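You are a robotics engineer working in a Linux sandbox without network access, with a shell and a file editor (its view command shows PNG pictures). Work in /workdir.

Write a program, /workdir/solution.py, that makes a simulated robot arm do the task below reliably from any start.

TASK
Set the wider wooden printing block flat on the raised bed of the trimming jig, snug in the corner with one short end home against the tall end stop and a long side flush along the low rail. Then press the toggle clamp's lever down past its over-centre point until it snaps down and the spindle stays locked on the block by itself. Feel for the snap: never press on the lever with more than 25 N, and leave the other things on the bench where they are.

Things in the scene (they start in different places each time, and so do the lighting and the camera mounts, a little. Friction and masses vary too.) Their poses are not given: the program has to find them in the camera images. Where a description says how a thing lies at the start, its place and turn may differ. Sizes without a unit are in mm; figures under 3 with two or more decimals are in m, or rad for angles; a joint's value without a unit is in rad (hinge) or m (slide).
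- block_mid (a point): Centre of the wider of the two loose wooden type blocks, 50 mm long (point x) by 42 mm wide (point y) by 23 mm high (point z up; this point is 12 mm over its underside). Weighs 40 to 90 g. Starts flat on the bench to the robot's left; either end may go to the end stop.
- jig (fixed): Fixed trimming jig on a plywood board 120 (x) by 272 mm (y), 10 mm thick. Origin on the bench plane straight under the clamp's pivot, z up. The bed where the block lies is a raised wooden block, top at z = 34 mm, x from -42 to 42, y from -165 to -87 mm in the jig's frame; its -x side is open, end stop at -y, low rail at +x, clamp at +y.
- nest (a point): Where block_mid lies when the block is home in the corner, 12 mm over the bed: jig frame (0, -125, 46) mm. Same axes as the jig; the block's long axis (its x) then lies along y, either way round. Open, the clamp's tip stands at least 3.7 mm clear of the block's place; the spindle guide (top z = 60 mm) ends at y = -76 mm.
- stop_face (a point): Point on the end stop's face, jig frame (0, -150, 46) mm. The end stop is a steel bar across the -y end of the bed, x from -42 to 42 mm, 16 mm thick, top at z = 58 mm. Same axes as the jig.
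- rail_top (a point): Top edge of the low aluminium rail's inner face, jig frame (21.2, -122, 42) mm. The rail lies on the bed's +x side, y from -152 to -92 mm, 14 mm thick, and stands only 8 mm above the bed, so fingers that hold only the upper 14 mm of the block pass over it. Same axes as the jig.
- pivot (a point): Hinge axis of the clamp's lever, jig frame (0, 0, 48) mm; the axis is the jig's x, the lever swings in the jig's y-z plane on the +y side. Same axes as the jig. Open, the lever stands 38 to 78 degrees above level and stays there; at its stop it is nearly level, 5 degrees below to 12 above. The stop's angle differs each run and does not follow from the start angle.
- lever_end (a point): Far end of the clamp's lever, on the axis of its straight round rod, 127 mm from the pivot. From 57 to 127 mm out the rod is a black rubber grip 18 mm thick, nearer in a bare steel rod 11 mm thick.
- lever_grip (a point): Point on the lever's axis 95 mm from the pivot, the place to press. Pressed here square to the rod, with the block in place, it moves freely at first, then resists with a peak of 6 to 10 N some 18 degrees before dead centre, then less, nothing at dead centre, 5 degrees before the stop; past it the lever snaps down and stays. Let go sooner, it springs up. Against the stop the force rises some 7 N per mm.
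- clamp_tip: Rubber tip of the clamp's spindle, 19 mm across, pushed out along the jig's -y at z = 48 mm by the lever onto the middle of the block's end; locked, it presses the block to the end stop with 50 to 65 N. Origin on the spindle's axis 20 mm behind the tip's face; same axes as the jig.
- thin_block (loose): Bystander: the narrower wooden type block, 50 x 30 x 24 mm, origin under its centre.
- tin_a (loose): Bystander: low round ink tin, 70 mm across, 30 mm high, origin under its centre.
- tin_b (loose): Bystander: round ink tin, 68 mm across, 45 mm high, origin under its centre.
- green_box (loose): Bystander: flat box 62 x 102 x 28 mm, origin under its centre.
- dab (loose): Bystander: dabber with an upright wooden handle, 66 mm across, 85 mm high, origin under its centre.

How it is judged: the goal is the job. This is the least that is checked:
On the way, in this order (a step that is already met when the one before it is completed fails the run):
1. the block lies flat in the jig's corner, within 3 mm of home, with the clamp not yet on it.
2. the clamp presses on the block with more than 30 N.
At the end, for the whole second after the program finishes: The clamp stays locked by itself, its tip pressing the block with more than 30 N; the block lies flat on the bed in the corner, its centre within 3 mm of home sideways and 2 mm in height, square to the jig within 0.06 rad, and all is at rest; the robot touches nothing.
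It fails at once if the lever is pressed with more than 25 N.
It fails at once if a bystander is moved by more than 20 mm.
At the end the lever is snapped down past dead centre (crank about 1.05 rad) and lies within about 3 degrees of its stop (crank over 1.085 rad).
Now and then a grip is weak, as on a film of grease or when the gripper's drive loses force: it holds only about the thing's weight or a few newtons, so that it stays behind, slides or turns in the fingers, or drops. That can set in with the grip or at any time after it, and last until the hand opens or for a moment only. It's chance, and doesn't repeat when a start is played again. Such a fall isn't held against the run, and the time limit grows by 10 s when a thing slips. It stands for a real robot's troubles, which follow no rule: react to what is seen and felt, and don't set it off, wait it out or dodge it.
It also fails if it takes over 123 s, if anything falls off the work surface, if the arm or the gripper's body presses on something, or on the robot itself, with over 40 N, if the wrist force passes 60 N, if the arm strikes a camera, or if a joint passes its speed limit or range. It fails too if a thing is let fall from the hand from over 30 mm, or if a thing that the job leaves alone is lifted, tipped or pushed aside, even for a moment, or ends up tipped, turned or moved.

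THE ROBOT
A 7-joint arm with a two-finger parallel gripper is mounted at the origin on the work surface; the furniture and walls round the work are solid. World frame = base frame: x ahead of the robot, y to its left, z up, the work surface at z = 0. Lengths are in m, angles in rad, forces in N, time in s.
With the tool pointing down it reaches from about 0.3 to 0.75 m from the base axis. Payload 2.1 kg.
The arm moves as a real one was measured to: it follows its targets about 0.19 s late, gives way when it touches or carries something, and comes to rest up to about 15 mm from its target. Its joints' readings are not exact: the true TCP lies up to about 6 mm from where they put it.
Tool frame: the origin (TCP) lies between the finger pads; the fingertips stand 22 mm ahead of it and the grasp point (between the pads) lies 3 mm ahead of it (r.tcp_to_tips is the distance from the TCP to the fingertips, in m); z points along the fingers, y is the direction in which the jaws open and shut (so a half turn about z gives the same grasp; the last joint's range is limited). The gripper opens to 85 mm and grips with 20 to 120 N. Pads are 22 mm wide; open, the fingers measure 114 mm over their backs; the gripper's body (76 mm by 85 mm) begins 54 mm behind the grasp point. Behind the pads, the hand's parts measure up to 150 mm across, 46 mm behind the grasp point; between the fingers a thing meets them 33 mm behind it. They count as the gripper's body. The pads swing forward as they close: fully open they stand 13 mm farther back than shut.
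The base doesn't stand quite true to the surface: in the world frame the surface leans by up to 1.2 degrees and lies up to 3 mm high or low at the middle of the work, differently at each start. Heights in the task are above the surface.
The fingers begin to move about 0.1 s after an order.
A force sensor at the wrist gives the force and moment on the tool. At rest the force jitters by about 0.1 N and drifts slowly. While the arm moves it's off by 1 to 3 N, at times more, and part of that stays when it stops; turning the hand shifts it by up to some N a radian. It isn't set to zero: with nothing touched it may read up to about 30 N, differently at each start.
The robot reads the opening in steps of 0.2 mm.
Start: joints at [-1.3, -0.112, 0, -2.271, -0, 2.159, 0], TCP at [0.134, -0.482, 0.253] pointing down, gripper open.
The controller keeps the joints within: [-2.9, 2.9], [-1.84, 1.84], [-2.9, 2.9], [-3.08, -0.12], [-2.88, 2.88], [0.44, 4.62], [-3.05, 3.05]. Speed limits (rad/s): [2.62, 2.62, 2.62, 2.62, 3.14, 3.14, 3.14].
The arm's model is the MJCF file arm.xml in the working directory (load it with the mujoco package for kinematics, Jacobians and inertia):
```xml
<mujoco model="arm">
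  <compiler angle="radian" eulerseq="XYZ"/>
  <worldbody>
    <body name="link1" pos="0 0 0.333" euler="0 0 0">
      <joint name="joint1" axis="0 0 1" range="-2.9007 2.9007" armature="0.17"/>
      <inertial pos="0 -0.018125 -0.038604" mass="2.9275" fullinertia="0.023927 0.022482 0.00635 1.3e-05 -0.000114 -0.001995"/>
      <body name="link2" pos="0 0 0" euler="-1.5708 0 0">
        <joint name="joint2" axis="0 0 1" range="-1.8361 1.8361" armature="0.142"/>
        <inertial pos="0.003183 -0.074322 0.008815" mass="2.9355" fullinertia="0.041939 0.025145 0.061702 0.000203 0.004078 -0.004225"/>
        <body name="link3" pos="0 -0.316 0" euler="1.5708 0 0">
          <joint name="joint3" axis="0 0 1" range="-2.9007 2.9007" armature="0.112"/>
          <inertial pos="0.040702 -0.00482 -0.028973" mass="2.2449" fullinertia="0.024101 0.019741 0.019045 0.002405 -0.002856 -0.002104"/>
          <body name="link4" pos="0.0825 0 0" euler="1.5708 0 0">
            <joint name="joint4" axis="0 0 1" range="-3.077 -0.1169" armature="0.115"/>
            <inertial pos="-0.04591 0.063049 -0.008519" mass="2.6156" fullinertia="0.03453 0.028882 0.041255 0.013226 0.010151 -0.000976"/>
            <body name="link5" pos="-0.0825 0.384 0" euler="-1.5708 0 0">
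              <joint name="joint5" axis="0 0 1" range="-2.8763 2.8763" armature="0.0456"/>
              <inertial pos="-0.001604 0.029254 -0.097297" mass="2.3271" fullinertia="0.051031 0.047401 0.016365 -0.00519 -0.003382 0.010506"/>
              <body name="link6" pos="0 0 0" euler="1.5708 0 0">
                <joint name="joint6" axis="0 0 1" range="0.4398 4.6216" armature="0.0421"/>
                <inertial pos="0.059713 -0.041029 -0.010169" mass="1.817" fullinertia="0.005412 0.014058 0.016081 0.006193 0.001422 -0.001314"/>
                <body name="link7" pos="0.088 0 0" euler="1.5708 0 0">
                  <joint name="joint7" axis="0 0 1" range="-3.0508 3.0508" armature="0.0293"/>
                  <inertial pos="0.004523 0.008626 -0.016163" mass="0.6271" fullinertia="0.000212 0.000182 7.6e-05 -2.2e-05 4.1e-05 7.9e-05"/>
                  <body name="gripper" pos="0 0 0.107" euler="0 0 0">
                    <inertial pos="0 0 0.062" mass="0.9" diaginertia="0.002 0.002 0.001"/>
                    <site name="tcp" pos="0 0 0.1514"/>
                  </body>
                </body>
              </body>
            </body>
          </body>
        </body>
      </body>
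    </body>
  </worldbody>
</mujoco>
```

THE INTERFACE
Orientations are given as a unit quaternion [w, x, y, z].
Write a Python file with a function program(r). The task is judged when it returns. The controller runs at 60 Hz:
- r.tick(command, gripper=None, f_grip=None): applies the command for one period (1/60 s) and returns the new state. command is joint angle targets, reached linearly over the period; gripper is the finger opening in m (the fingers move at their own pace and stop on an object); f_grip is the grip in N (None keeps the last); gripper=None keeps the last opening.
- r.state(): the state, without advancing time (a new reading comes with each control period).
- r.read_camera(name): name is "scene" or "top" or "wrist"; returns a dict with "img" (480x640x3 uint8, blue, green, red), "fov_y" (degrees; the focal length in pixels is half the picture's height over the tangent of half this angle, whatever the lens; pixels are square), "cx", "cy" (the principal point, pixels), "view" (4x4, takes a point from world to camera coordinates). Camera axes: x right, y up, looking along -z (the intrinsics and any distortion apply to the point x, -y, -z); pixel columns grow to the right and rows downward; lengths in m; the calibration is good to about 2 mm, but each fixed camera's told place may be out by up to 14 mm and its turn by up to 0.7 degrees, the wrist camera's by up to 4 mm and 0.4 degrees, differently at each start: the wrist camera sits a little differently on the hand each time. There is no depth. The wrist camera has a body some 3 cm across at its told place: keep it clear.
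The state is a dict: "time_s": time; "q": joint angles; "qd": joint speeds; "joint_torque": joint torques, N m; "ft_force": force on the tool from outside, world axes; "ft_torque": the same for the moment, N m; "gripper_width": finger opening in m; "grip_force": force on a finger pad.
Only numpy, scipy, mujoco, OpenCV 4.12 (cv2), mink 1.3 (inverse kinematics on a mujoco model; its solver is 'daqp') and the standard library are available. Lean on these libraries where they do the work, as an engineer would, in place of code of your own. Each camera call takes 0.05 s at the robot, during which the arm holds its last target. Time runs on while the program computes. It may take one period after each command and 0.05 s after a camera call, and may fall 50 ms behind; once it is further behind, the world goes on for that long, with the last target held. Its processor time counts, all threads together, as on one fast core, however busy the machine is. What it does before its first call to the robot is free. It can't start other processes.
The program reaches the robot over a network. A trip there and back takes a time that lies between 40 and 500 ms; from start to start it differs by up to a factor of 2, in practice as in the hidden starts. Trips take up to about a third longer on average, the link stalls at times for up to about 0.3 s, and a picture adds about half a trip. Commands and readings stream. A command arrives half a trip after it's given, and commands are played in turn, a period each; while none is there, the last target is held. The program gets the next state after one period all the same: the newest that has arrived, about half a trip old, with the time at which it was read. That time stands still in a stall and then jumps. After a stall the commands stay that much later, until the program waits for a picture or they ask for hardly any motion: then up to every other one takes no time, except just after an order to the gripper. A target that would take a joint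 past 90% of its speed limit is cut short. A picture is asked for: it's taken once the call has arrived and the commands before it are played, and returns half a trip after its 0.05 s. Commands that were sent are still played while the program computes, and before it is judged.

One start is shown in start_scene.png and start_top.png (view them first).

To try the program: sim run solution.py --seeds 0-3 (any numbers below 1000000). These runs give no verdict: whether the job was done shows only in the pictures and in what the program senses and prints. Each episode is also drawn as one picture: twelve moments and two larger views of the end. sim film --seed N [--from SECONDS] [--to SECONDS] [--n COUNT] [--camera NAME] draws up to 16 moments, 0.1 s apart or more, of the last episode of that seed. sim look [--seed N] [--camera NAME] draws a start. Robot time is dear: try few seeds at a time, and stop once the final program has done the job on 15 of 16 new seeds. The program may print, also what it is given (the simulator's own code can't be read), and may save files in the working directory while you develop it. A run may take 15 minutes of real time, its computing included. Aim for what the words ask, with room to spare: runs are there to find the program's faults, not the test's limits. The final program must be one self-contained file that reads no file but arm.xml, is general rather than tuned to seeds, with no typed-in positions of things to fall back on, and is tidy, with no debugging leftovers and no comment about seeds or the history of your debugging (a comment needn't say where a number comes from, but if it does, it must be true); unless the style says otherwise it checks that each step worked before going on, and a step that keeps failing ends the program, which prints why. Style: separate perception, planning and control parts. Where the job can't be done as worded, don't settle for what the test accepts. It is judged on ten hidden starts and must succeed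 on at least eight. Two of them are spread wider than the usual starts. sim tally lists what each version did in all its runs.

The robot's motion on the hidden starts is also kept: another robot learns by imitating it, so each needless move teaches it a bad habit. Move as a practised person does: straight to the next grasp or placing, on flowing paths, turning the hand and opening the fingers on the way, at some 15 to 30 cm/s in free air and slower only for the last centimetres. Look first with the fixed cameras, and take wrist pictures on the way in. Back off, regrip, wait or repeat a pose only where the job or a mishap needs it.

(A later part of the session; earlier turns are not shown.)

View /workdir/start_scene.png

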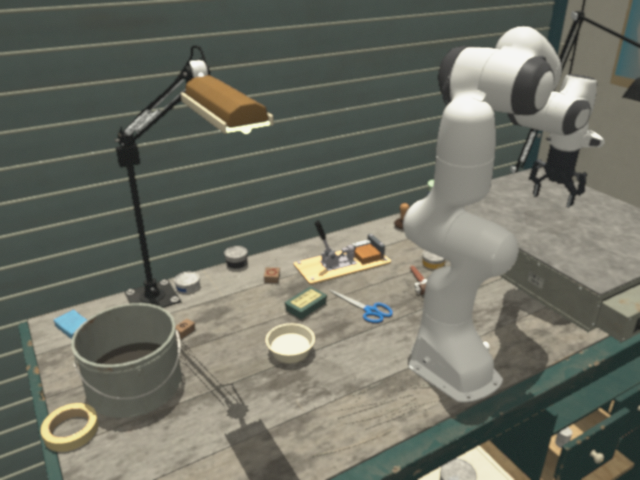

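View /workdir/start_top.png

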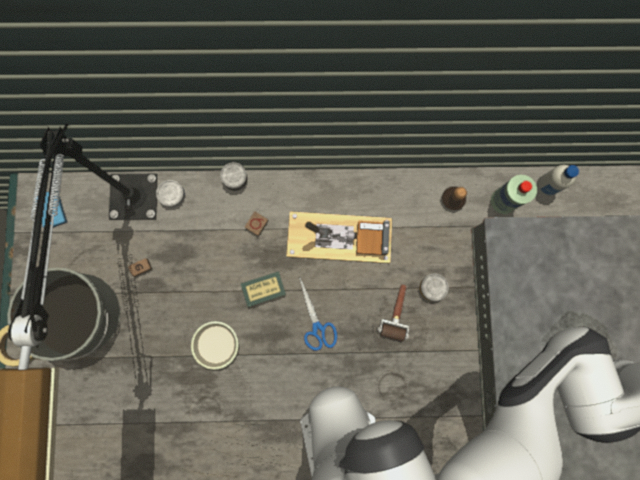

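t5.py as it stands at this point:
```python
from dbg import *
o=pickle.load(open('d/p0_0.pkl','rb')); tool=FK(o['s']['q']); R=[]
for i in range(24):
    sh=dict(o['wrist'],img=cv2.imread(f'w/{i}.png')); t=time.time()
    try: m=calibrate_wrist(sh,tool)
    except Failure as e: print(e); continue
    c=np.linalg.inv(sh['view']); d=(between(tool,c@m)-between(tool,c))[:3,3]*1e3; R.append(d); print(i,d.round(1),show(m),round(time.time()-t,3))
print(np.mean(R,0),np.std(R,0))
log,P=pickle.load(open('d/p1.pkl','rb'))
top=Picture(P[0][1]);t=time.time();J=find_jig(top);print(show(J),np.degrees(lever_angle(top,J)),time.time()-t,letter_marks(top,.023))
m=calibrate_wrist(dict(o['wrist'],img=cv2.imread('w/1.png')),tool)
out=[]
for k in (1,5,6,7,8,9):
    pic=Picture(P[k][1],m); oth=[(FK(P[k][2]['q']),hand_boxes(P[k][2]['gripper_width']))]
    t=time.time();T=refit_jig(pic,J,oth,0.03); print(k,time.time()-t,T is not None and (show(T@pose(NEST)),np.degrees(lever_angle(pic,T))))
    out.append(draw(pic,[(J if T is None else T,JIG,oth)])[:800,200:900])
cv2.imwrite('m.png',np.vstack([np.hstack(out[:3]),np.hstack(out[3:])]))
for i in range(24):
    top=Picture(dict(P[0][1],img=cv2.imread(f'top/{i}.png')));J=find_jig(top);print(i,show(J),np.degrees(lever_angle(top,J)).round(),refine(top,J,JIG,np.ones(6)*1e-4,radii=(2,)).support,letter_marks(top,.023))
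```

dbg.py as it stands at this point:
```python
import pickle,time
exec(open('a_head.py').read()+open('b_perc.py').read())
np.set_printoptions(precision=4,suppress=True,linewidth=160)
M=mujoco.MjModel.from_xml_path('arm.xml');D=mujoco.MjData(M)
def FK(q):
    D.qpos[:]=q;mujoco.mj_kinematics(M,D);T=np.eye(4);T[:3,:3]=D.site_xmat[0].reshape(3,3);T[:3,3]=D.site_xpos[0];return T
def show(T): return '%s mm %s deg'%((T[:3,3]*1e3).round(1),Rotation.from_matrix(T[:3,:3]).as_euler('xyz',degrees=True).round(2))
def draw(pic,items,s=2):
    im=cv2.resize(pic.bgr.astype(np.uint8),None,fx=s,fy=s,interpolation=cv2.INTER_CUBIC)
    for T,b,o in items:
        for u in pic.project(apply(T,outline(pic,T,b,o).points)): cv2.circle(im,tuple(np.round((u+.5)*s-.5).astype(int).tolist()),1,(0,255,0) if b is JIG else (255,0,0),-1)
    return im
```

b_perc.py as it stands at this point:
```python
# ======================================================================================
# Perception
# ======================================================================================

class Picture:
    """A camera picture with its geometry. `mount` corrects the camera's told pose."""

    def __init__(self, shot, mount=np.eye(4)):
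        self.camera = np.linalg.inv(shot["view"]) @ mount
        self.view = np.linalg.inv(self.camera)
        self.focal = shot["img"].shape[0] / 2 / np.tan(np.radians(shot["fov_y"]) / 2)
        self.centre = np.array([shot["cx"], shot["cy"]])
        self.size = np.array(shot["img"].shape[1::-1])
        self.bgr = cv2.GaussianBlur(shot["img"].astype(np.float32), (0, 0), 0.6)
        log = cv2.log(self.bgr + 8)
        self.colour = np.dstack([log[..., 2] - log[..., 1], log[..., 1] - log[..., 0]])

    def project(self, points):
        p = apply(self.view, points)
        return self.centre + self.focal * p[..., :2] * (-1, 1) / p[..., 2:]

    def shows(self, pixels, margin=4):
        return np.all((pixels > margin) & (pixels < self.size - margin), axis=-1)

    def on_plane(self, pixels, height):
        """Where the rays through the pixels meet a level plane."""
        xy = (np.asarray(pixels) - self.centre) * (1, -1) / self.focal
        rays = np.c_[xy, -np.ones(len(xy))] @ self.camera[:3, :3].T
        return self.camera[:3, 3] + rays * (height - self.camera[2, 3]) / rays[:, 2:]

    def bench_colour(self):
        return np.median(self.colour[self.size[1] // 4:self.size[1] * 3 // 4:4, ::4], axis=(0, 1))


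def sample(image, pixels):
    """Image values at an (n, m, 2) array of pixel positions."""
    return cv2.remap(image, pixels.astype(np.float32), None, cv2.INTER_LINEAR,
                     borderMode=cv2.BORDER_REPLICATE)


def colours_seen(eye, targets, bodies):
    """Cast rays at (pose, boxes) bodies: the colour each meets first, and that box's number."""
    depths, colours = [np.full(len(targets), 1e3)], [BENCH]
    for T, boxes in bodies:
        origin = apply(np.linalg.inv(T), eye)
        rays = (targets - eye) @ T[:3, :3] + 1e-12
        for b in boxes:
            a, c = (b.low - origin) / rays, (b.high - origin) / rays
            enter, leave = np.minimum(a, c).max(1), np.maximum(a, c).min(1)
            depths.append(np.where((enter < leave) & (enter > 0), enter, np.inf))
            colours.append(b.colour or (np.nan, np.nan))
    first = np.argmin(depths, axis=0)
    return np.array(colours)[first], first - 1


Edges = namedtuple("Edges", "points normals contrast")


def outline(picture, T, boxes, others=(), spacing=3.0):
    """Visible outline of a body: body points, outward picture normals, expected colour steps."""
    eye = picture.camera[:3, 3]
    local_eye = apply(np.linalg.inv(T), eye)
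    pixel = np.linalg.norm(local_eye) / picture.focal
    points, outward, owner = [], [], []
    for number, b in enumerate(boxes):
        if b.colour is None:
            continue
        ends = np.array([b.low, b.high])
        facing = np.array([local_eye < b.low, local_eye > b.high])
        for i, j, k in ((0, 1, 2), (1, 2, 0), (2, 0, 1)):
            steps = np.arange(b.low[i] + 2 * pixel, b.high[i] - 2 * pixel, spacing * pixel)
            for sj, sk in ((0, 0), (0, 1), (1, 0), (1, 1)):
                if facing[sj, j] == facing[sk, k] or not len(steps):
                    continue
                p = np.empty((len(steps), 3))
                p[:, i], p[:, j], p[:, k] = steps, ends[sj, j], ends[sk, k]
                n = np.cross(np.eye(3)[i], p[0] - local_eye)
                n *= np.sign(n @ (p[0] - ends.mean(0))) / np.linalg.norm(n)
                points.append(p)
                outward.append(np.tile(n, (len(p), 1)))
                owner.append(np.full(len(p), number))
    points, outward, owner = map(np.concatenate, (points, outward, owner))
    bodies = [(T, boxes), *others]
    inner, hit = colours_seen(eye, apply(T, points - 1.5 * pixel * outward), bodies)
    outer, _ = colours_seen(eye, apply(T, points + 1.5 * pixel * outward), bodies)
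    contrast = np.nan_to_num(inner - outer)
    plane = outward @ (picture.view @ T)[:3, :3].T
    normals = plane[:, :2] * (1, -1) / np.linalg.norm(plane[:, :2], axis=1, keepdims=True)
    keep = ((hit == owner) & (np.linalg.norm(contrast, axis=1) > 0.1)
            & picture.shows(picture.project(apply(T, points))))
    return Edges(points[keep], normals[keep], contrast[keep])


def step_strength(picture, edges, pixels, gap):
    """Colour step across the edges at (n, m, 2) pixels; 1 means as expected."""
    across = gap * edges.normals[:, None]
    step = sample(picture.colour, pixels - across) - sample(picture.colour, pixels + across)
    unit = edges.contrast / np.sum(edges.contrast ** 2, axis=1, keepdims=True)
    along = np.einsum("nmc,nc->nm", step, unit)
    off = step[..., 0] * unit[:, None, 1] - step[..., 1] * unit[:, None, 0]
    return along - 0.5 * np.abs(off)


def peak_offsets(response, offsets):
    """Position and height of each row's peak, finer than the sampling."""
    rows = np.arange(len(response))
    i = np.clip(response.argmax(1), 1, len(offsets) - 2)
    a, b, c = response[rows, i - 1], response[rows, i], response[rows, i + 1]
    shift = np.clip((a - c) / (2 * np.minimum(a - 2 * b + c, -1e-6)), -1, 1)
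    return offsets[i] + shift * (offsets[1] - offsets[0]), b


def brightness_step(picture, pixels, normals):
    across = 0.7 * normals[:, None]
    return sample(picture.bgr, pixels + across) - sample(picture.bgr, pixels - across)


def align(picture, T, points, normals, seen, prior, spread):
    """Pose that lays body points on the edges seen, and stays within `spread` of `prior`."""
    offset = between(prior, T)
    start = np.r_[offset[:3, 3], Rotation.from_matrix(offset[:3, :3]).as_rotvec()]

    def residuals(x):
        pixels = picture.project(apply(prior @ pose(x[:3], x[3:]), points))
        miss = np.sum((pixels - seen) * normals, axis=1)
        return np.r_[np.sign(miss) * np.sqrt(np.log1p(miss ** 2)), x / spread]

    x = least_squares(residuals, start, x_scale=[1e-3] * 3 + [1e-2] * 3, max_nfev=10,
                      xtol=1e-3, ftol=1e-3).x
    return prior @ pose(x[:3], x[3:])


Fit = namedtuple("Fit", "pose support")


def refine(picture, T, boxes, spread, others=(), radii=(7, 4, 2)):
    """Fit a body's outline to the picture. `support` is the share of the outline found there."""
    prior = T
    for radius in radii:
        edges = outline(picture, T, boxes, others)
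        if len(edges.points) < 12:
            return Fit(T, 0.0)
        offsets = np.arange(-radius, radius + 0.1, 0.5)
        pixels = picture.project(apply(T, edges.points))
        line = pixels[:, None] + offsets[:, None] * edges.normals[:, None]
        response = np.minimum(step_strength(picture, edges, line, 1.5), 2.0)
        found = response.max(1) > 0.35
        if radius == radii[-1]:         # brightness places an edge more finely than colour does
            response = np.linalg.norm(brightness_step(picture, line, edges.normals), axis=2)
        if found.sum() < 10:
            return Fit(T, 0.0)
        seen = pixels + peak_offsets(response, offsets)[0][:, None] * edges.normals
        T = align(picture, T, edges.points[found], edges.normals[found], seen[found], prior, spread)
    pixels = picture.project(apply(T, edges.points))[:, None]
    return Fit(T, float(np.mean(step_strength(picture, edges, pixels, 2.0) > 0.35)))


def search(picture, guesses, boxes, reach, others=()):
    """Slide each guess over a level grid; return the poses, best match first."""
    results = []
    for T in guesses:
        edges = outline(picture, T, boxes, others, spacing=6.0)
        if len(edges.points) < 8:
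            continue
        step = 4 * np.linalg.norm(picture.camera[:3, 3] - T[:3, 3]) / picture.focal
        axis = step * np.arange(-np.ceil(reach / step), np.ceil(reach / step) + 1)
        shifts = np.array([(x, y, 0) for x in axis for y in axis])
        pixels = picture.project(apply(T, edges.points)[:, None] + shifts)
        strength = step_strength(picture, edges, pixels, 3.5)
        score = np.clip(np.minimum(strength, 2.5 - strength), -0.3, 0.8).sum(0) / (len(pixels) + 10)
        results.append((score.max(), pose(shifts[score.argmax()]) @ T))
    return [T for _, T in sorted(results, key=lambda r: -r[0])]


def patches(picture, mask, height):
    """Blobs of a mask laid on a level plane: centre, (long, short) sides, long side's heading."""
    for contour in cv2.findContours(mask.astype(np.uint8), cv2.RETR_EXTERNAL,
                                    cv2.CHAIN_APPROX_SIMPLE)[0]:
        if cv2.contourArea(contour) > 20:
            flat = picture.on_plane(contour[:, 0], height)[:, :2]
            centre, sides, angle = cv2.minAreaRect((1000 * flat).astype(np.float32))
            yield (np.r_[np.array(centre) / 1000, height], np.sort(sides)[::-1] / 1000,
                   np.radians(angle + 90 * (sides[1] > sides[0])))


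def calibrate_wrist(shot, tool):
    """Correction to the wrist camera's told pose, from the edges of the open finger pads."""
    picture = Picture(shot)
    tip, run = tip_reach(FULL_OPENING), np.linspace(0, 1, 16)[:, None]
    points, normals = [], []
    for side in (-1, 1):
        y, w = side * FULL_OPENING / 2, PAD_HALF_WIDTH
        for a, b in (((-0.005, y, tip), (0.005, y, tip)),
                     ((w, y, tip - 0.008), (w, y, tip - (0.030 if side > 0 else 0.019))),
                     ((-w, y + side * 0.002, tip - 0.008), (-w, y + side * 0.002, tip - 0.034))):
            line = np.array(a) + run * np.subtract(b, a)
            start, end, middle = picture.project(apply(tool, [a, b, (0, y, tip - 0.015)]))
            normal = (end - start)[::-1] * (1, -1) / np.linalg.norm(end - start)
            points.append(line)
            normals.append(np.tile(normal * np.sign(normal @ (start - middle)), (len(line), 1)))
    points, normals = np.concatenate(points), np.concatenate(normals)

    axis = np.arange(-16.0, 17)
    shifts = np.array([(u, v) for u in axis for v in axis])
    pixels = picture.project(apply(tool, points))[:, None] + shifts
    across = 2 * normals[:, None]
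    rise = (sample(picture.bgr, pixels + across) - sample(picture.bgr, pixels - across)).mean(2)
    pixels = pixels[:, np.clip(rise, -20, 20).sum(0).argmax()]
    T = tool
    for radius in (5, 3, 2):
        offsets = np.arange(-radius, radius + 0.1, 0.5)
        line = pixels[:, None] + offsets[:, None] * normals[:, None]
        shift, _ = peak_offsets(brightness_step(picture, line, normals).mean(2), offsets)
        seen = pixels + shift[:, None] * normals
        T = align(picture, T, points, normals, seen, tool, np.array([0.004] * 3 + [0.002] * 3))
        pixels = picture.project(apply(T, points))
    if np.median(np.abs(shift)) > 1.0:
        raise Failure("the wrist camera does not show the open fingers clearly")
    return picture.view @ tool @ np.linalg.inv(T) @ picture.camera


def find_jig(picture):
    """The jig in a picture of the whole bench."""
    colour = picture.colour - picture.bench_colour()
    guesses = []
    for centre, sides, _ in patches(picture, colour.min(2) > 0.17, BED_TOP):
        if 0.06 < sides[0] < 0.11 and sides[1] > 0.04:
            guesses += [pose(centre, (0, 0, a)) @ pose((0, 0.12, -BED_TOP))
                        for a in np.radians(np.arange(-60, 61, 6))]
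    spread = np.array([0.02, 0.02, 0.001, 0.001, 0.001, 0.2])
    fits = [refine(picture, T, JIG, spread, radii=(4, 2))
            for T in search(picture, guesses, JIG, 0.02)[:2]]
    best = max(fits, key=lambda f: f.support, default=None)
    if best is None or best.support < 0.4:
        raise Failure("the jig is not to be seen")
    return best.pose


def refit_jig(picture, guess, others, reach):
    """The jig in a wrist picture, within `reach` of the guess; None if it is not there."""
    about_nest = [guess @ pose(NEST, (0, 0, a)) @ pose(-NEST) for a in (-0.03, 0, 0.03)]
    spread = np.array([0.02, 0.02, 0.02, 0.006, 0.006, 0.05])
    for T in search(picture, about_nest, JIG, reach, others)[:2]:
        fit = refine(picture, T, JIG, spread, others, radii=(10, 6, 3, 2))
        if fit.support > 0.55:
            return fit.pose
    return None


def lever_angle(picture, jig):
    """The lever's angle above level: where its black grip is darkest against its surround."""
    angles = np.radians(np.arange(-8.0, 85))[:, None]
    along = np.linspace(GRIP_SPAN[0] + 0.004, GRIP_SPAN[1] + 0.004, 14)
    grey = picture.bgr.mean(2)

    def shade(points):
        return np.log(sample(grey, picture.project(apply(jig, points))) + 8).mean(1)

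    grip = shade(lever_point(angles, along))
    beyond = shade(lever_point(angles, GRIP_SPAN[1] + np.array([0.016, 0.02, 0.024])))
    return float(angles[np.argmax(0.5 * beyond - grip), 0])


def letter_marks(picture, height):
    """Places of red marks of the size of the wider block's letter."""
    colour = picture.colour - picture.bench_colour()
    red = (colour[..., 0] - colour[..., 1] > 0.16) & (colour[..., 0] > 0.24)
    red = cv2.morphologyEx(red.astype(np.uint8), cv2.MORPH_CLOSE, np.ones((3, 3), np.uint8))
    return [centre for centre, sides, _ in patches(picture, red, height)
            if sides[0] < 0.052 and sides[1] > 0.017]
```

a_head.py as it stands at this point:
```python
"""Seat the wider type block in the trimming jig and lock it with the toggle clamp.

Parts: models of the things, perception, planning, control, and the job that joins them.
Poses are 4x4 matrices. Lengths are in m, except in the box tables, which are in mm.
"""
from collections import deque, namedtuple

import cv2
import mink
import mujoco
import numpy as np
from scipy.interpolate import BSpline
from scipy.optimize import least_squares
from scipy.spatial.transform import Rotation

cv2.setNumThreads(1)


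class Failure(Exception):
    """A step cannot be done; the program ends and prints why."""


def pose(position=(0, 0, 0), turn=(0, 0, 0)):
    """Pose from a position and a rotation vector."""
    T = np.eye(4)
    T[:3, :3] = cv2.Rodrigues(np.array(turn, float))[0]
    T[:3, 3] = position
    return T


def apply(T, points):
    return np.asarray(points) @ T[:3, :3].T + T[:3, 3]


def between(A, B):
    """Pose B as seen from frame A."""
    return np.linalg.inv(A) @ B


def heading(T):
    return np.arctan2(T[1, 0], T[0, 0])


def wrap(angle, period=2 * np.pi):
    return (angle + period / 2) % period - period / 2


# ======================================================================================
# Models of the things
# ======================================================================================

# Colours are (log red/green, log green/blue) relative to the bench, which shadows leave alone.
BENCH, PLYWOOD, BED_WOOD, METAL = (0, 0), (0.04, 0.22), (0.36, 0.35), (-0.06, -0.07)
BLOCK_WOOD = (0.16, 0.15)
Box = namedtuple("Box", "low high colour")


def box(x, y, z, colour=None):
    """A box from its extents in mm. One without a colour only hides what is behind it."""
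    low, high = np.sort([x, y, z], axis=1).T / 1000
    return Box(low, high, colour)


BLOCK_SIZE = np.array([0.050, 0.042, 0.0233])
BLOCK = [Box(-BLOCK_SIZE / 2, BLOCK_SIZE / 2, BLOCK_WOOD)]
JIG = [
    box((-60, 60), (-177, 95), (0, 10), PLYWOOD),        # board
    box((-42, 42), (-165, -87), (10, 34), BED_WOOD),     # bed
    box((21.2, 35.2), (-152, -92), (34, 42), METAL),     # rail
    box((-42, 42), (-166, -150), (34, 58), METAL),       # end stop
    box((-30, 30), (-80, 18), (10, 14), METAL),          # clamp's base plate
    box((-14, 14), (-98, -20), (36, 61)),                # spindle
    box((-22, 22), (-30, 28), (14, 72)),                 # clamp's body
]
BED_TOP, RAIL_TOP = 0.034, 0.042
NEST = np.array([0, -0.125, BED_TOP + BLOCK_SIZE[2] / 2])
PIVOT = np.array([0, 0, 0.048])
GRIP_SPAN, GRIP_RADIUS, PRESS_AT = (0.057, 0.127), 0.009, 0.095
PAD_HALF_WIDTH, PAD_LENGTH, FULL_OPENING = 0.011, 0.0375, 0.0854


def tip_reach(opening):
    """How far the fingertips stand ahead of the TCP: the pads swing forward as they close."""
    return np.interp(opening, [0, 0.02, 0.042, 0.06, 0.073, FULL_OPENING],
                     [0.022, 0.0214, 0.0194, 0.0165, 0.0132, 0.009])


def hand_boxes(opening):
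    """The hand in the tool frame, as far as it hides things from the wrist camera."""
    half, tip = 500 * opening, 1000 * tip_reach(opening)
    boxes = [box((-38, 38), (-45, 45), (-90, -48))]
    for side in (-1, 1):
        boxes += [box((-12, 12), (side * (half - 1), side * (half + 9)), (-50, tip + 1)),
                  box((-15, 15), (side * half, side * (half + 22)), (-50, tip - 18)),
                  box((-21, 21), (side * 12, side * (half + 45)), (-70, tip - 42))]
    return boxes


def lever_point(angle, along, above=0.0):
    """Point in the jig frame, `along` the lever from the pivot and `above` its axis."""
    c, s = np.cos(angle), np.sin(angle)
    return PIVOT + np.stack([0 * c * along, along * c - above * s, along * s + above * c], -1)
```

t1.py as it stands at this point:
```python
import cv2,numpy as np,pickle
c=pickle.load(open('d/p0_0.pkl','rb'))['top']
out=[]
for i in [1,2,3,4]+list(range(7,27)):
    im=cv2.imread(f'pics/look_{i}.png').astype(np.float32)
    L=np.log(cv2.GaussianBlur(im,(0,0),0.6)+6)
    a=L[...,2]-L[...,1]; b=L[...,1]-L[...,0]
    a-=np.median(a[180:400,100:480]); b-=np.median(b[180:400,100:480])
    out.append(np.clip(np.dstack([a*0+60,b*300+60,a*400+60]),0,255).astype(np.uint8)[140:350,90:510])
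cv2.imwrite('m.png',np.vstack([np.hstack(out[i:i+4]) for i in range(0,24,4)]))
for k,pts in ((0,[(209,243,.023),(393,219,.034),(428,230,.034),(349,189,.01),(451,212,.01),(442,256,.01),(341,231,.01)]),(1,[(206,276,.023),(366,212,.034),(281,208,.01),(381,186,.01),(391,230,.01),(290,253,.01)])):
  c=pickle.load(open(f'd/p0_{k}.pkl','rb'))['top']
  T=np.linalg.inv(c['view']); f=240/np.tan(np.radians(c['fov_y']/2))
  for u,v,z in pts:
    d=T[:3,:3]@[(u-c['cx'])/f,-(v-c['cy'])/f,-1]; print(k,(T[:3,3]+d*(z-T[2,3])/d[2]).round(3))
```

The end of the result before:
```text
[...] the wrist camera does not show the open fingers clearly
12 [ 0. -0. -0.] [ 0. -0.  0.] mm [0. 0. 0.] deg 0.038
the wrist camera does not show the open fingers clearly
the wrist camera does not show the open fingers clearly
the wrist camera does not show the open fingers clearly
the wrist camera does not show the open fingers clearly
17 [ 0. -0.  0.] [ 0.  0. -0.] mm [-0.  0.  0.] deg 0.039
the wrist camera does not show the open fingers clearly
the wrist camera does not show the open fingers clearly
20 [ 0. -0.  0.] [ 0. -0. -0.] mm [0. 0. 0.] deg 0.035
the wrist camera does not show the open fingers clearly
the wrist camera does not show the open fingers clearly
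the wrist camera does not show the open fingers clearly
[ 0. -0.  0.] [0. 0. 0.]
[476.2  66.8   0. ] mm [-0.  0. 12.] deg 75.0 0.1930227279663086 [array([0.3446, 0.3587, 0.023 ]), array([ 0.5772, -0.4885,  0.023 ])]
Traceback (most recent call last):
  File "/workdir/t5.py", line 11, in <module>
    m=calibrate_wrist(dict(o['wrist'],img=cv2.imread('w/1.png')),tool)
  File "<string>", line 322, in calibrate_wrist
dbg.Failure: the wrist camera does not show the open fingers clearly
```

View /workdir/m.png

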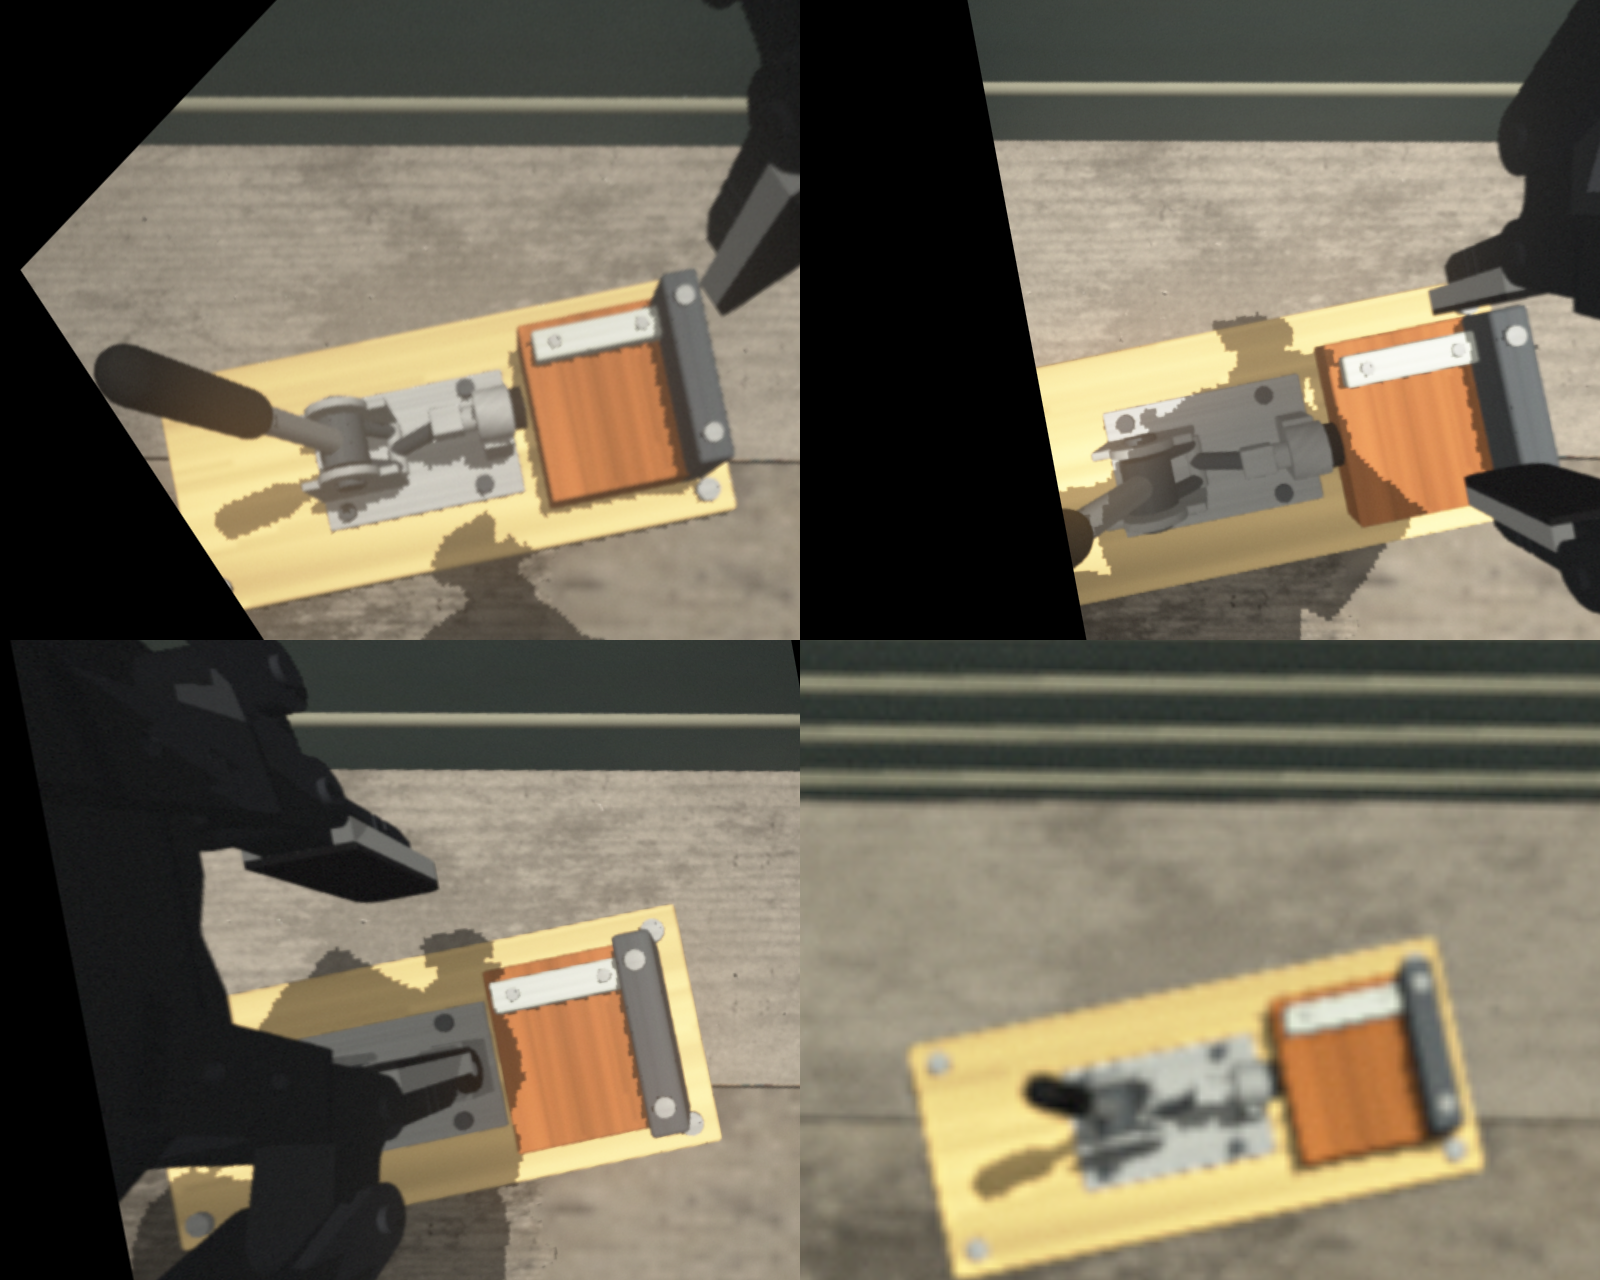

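```bash
cd /workdir; python - <<'E'
s=open('b_perc.py').read()
s=s.replace("""    def residuals(x):
        pixels = picture.project(apply(prior @""","""    def residuals(change):
        x = start + change
        pixels = picture.project(apply(prior @""")
s=s.replace("""    x = least_squares(residuals, start, x_scale=[1e-3] * 3 + [1e-2] * 3, max_nfev=10,
                      xtol=1e-3, ftol=1e-3).x""","""    x = start + least_squares(residuals, np.zeros(6), x_scale=[1e-3] * 3 + [1e-2] * 3,
                              max_nfev=12, ftol=1e-3).x""")
open('b_perc.py','w').write(s)
E
python t5.py
```

View /workdir/m.png

```text
0 [-2.4  1.   2.9] [-1.   3.1 -2.2] mm [-0.02  0.01 -0.02] deg 0.087
1 [-1.8 -3.1  2.2] [ 3.1  2.4 -1.6] mm [-0.02  0.05  0.02] deg 0.05
2 [-3.1  0.   0.9] [-0.   3.2 -0. ] mm [-0.02  0.11  0.09] deg 0.039
3 [ 0.  -0.2  3.3] [ 0.2  0.9 -3.2] mm [-0.02  0.04  0.02] deg 0.028
4 [ 0.5 -0.3 -1.5] [ 0.3 -0.8  1.3] mm [-0.02  0.04  0.02] deg 0.034
5 [ 2.7  0.5 -0.1] [-0.5 -2.6 -0.6] mm [-0.02  0.09  0.08] deg 0.042
6 [-0.4  0.9  4.6] [-0.9  1.6 -4.3] mm [-0.02  0.05  0.03] deg 0.043
7 [-0.4 -1.5  2.5] [ 1.6  1.1 -2.3] mm [-0.02  0.08  0.05] deg 0.035
8 [-1.  -1.9  2.3] [ 1.9  1.6 -1.9] mm [-0.02  0.11  0.1 ] deg 0.032
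9 [-0.3  1.2  2.5] [-1.2  1.  -2.3] mm [-0.03  0.07  0.05] deg 0.034
10 [-2.6 -2.9 -0.2] [2.9 2.5 0.9] mm [-0.03  0.04  0.02] deg 0.033
11 [-3.3  0.6 -0. ] [-0.6  3.2  0.9] mm [-0.02  0.11  0.1 ] deg 0.037
12 [ 1.1 -0.7  4.2] [ 0.7  0.  -4.4] mm [-0.02  0.06  0.04] deg 0.035
13 [-0.3  1.5  3.1] [-1.5  1.2 -2.9] mm [-0.02  0.1   0.08] deg 0.033
14 [-1.9  0.6  2.3] [-0.6  2.5 -1.7] mm [-0.02  0.03  0.01] deg 0.033
15 [ 0.6 -4.   4.1] [ 4.   0.5 -4.1] mm [-0.02  0.06  0.05] deg 0.038
16 [-2.2 -1.2  3.5] [ 1.2  3.1 -2.8] mm [-0.02  0.09  0.07] deg 0.036
17 [ 2.3 -1.2  4. ] [ 1.2 -1.1 -4.4] mm [-0.02  0.12  0.11] deg 0.035
18 [-2.4  0.1  4.3] [-0.1  3.5 -3.5] mm [-0.02  0.1   0.09] deg 0.036
19 [-1.1 -2.5  1.6] [ 2.5  1.5 -1.2] mm [-0.03  0.1   0.09] deg 0.032
20 [-0.  -0.2  3.1] [ 0.2  0.8 -3. ] mm [-0.02  0.04  0.01] deg 0.03
21 [ 1.1 -0.4  2.4] [ 0.4 -0.4 -2.6] mm [-0.02  0.1   0.08] deg 0.034
22 [-1.8  0.1  0.3] [-0.1  1.8  0.2] mm [-0.03  0.07  0.05] deg 0.036
23 [-0.9 -0.1  4.7] [ 0.1  2.2 -4.3] mm [-0.02  0.11  0.09] deg 0.037
[-0.7485 -0.5746  2.3749] [1.5826 1.4147 1.6706]
[478.1  62.6  -0.6] mm [ 0.    0.   11.89] deg 72.0 0.16181349754333496 [array([0.3446, 0.3587, 0.023 ]), array([ 0.5772, -0.4885,  0.023 ])]
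1 0.08515763282775879 ('[516.7 -81.5  42.1] mm [ 0.19  0.59 11.88] deg', np.float64(71.0))
5 0.13341140747070312 ('[516.  -79.5  45.4] mm [-0.31  0.69 11.71] deg', np.float64(22.0))
6 0.18157219886779785 ('[516.4 -79.2  45.5] mm [-0.19  0.93 11.62] deg', np.float64(59.99999999999999))
7 0.1905045509338379 ('[516.4 -79.1  45.5] mm [-0.22  0.95 11.62] deg', np.float64(73.0))
8 0.1288597583770752 ('[516.9 -79.6  45.4] mm [-0.27  0.51 11.73] deg', np.float64(70.0))
9 0.10181093215942383 ('[517.  -79.3  45.4] mm [-0.3   0.59 11.71] deg', np.float64(13.0))
0 [487.8 -96.8  -0.9] mm [  0.     0.   -15.03] deg 60.0 0.9354838709677419 [array([0.4269, 0.3497, 0.023 ]), array([ 0.5346, -0.5146,  0.023 ])]
1 [478.2  62.5  -0.6] mm [ 0.    0.   11.91] deg 72.0 0.930379746835443 [array([0.345 , 0.3597, 0.023 ]), array([ 0.5772, -0.4885,  0.023 ])]
2 [487.1  48.6  -1.1] mm [  0.     0.   -11.01] deg 74.0 0.9441340782122905 [array([0.4832, 0.3019, 0.023 ]), array([ 0.5719, -0.4895,  0.023 ])]
3 [ 505.7 -120.6   -0.9] mm [0.   0.   2.38] deg 63.0 0.9210526315789473 [array([0.4392, 0.2465, 0.023 ]), array([ 0.5638, -0.5007,  0.023 ])]
4 [ 477.2 -100.9   -0.9] mm [ 0.    0.   12.73] deg 58.0 0.9161290322580645 [array([0.4784, 0.3657, 0.023 ]), array([ 0.5397, -0.4857,  0.023 ])]
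5 [446.4  11.6  -1. ] mm [ 0.    0.   -4.64] deg 65.0 0.9240506329113924 [array([0.4699, 0.2851, 0.023 ]), array([ 0.5522, -0.4831,  0.023 ])]
6 [549.1 -53.3  -0.9] mm [ 0.    0.01 -3.94] deg 67.0 0.934640522875817 [array([0.4354, 0.455 , 0.023 ]), array([ 0.547, -0.488,  0.023])]
7 [526.5 107.5  -0.8] mm [ 0.    0.   -8.18] deg 64.0 0.9444444444444444 [array([0.3609, 0.3404, 0.023 ]), array([ 0.5707, -0.4748,  0.023 ])]
8 [452.6 105.3  -1.1] mm [0.   0.   8.88] deg 68.0 0.9273743016759777 [array([0.4494, 0.358 , 0.023 ]), array([ 0.5549, -0.4806,  0.023 ])]
9 [490.4 -50.9  -0.9] mm [  0.     0.   -16.01] deg 56.0 0.8734177215189873 [array([0.4932, 0.2516, 0.023 ]), array([ 0.5438, -0.5088,  0.023 ])]
10 [509. -51.  -1.] mm [ 0.    0.   -9.71] deg 62.0 0.9032258064516129 [array([0.4838, 0.2682, 0.023 ]), array([ 0.5645, -0.4591,  0.023 ])]
11 [415.3  23.1  -0.6] mm [  0.     0.   -14.72] deg 69.0 0.9277777777777778 [array([0.3069, 0.3911, 0.023 ]), array([ 0.5229, -0.5049,  0.023 ])]
12 [435.7  -7.3  -1. ] mm [  0.     0.   -11.67] deg 70.0 0.9177215189873418 [array([0.486 , 0.1765, 0.023 ]), array([ 0.5299, -0.4817,  0.023 ])]
13 [455.8  19.   -0.7] mm [ 0.    0.   -6.82] deg 67.0 0.9177215189873418 [array([0.4047, 0.3971, 0.023 ]), array([ 0.5781, -0.5095,  0.023 ])]
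14 [470.6  26.7  -0.8] mm [ 0.    0.   -3.64] deg 63.0 0.9113924050632911 [array([0.4812, 0.1972, 0.023 ]), array([ 0.5493, -0.4998,  0.023 ])]
15 [438.3 -15.5  -0.7] mm [ 0.   0.  -9.8] deg 54.0 0.9113924050632911 [array([0.4599, 0.1704, 0.023 ]), array([ 0.5557, -0.5094,  0.023 ])]
16 [495.   27.1  -1. ] mm [ 0.    0.   12.37] deg 68.0 0.9240506329113924 [array([0.3996, 0.3948, 0.023 ]), array([ 0.5559, -0.4976,  0.023 ])]
17 [478.   20.3  -0.7] mm [0.  0.  4.4] deg 71.0 0.9240506329113924 [array([0.4557, 0.2246, 0.023 ]), array([ 0.5736, -0.5058,  0.023 ])]
18 [529.8  36.3  -1. ] mm [0.   0.   3.24] deg 64.0 0.9038461538461539 [array([0.5513, 0.3107, 0.023 ]), array([ 0.5545, -0.4989,  0.023 ])]
19 [464.2 -71.6  -1. ] mm [  0.     0.   -12.39] deg 63.0 0.9363057324840764 [array([0.4555, 0.3166, 0.023 ]), array([ 0.555 , -0.4807,  0.023 ])]
20 [517.7 -67.5  -0.6] mm [0.   0.   1.13] deg 68.0 0.7792207792207793 [array([0.4776, 0.3495, 0.023 ]), array([ 0.5603, -0.4732,  0.023 ])]
21 [427.8 110.   -1. ] mm [ -0.     0.   -14.23] deg 71.0 0.9106145251396648 [array([0.4515, 0.3333, 0.023 ]), array([ 0.515, -0.476,  0.023])]
22 [454.  -17.9  -0.9] mm [ 0.   -0.    2.88] deg 61.0 0.7628205128205128 [array([0.4031, 0.2493, 0.023 ]), array([ 0.5198, -0.4936,  0.023 ])]
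23 [445.1  -6.6  -0.8] mm [  0.     0.   -13.68] deg 61.0 0.8860759493670886 [array([0.4025, 0.2802, 0.023 ]), array([ 0.5393, -0.468 ,  0.023 ])]
```

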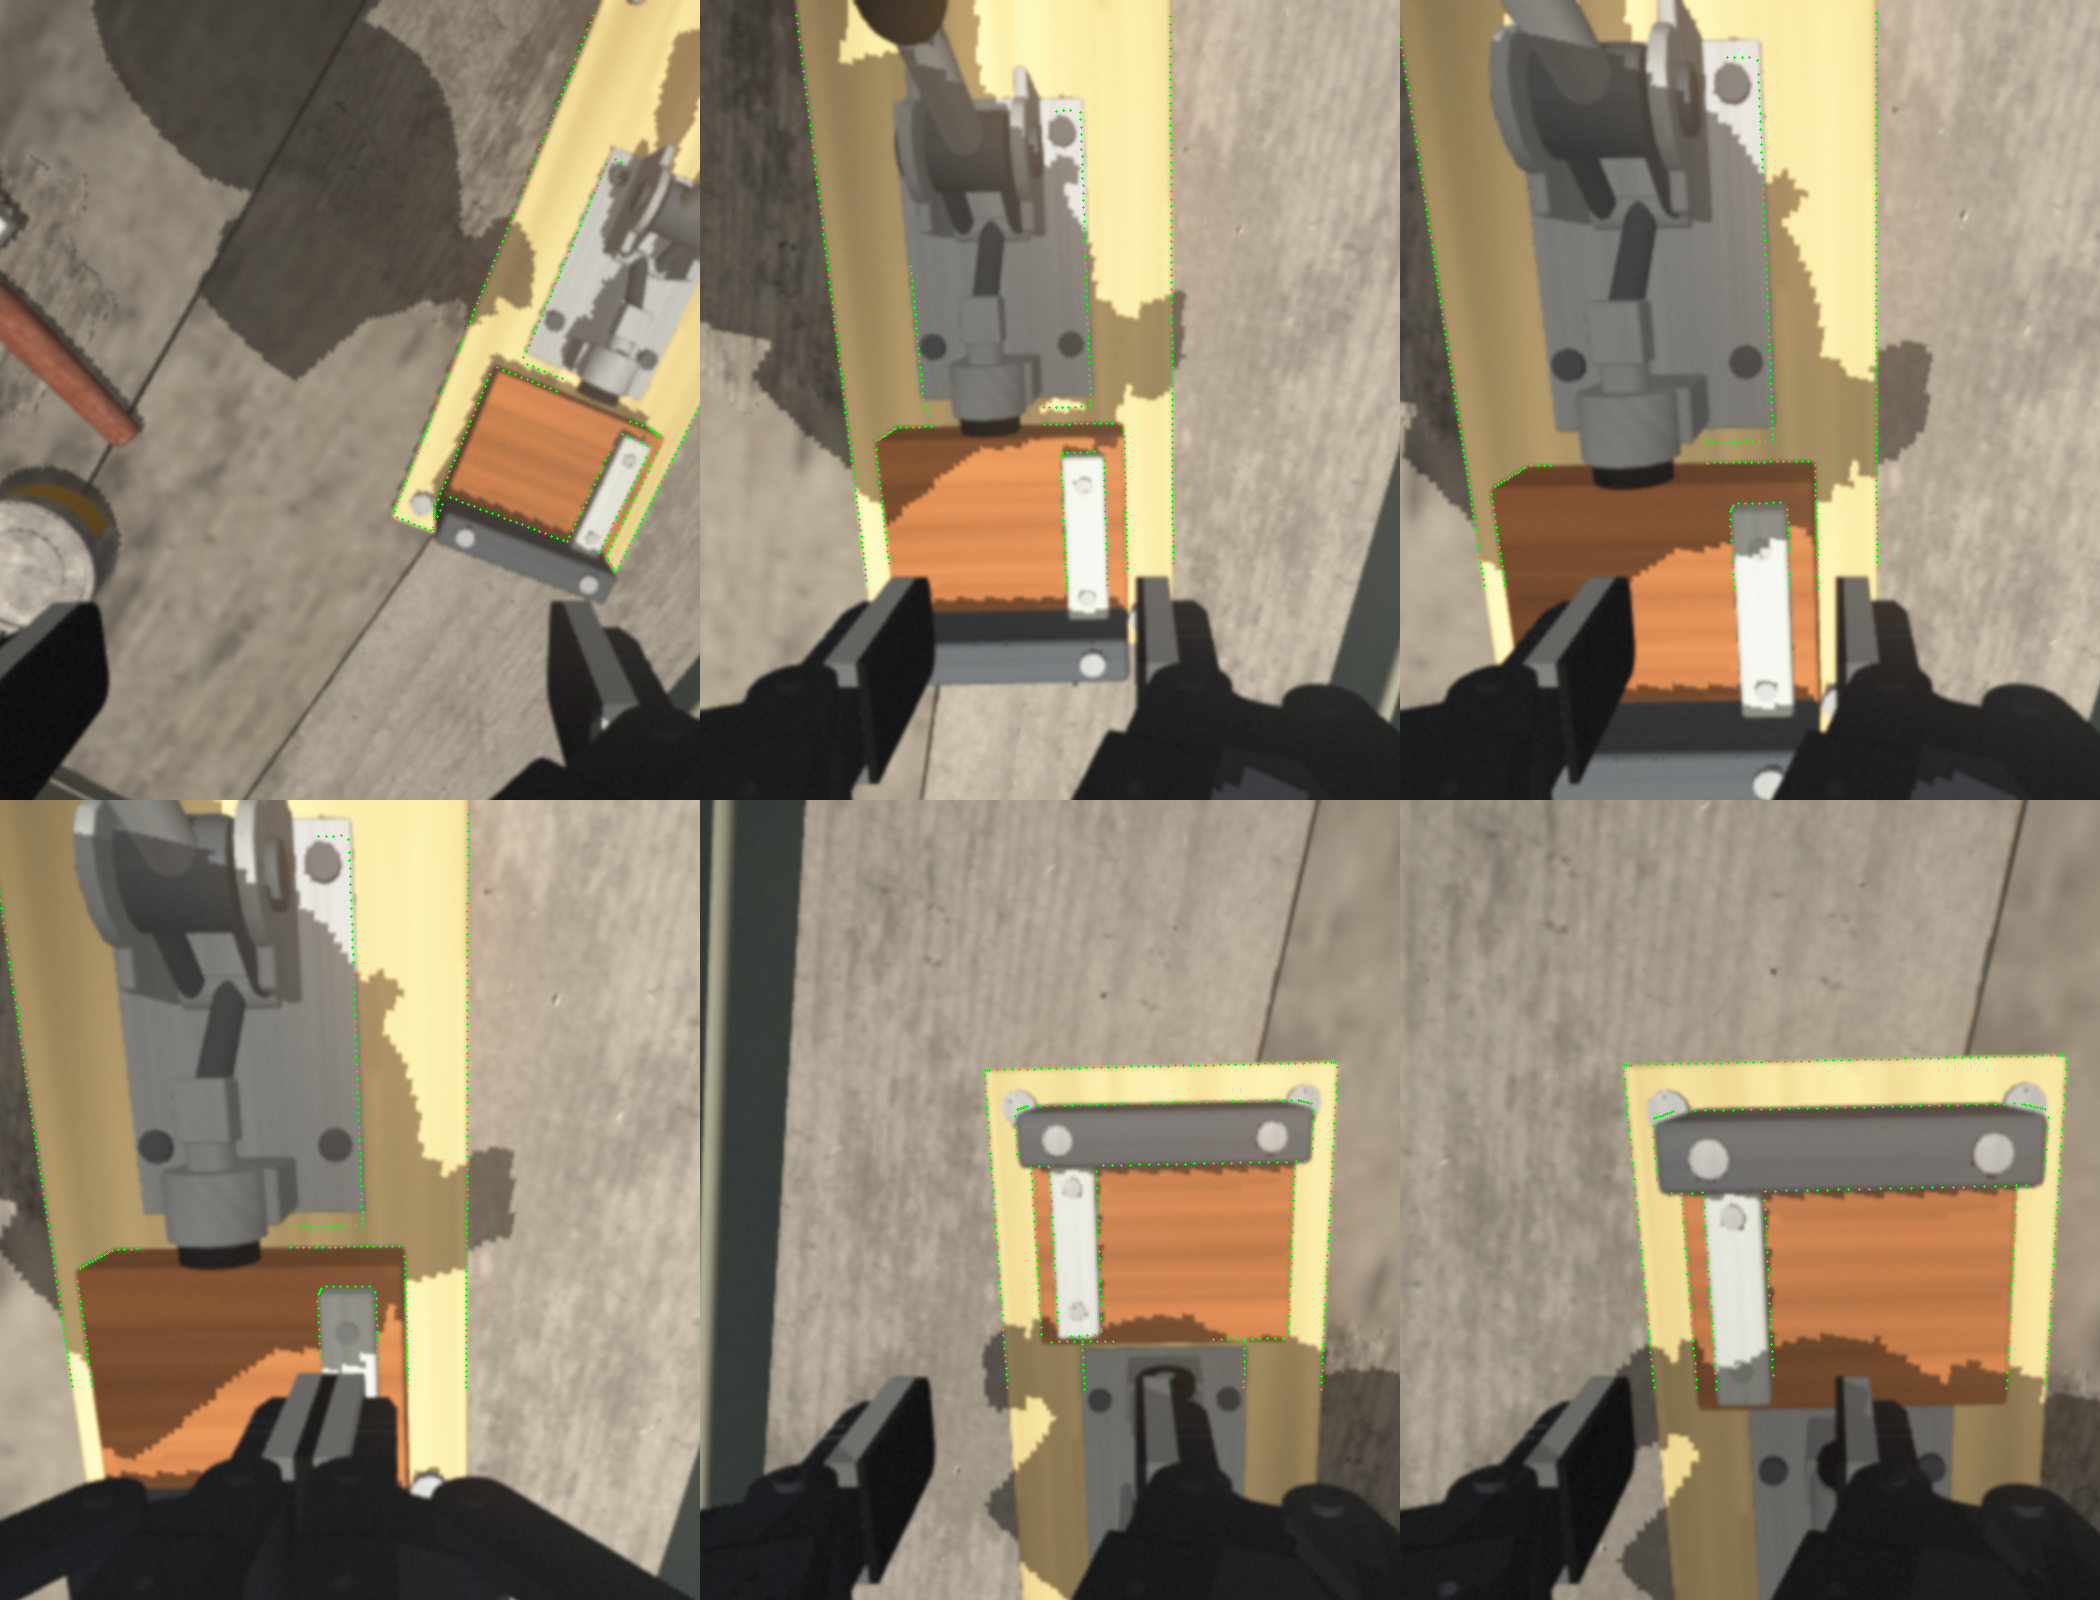

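```bash
cd /workdir; python - <<'E'
s=open('a_head.py').read()
s=s.replace("(-80, 18)","(-76, 22)")
a=s.index("    boxes = [box((-38"); b=s.index("    return boxes")
s=s[:a]+"""    boxes = [box((-20, 20), (-90, 90), (-100, -56))]
    for side in (-1, 1):
        boxes += [box((-12, 12), (side * half, side * (half + 9)), (-60, tip)),
                  box((-9, 9), (side * half, side * (half + 15)), (-60, tip - 12)),
                  box((-15, 15), (side * (half - 3), side * (half + 60)), (-60, tip - 42))]
"""+s[b:]
open('a_head.py','w').write(s)
E
cat > t6.py <<'E'
from dbg import *
import dbg
o=pickle.load(open('d/p0_0.pkl','rb')); tool=FK(o['s']['q'])
src=open('b_perc.py').read()
for off in ('0.002','0.0015','0.001','0.0005'):
    exec(src.replace('side * 0.002','side * '+off).replace("    if np.median(np.abs(shift))","    RES.append(np.median(shift.reshape(6,16),1))\n    if np.median(np.abs(shift))"));R=[];RES=[]
    for i in range(24):
        sh=dict(o['wrist'],img=cv2.imread(f'w/{i}.png'))
        m=calibrate_wrist(sh,tool)
        c=np.linalg.inv(sh['view']); R.append((between(tool,c@m)-between(tool,c))[:3,3]*1e3)
    print(off,np.mean(R,0),np.std(R,0),np.linalg.norm(R,axis=1).max(),np.mean(RES,0),np.std(RES,0))
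E
python t6.py
```

```text
0.002 [-0.7485 -0.5746  2.3749] [1.5826 1.4147 1.6706] 5.737565207338738 [-0.1477 -0.7544 -0.6946  0.0579 -0.9341 -0.3388] [0.0875 0.1793 0.214  0.0437 0.138  0.0793]
0.0015 [-0.237  -0.3862  2.3593] [1.5725 1.4    1.661 ] 5.596766423446708 [-0.0322 -0.1505 -0.1204  0.0089 -0.2772 -0.1808] [0.1556 0.0862 0.1126 0.0557 0.097  0.0591]
0.001 [ 0.2463 -0.1504  2.3332] [1.5611 1.3927 1.6606] 5.546426833930475 [ 0.1353  0.4533  0.4592 -0.0442  0.2467  0.1216] [0.1472 0.1123 0.141  0.0592 0.1072 0.0509]
0.0005 [ 0.6972 -0.089   2.3354] [1.5517 1.4217 1.6564] 5.699121907925031 [ 0.2152  0.9459  1.2194 -0.0661  0.8633  0.3452] [0.0573 0.343  0.4647 0.0225 0.1447 0.0455]
```

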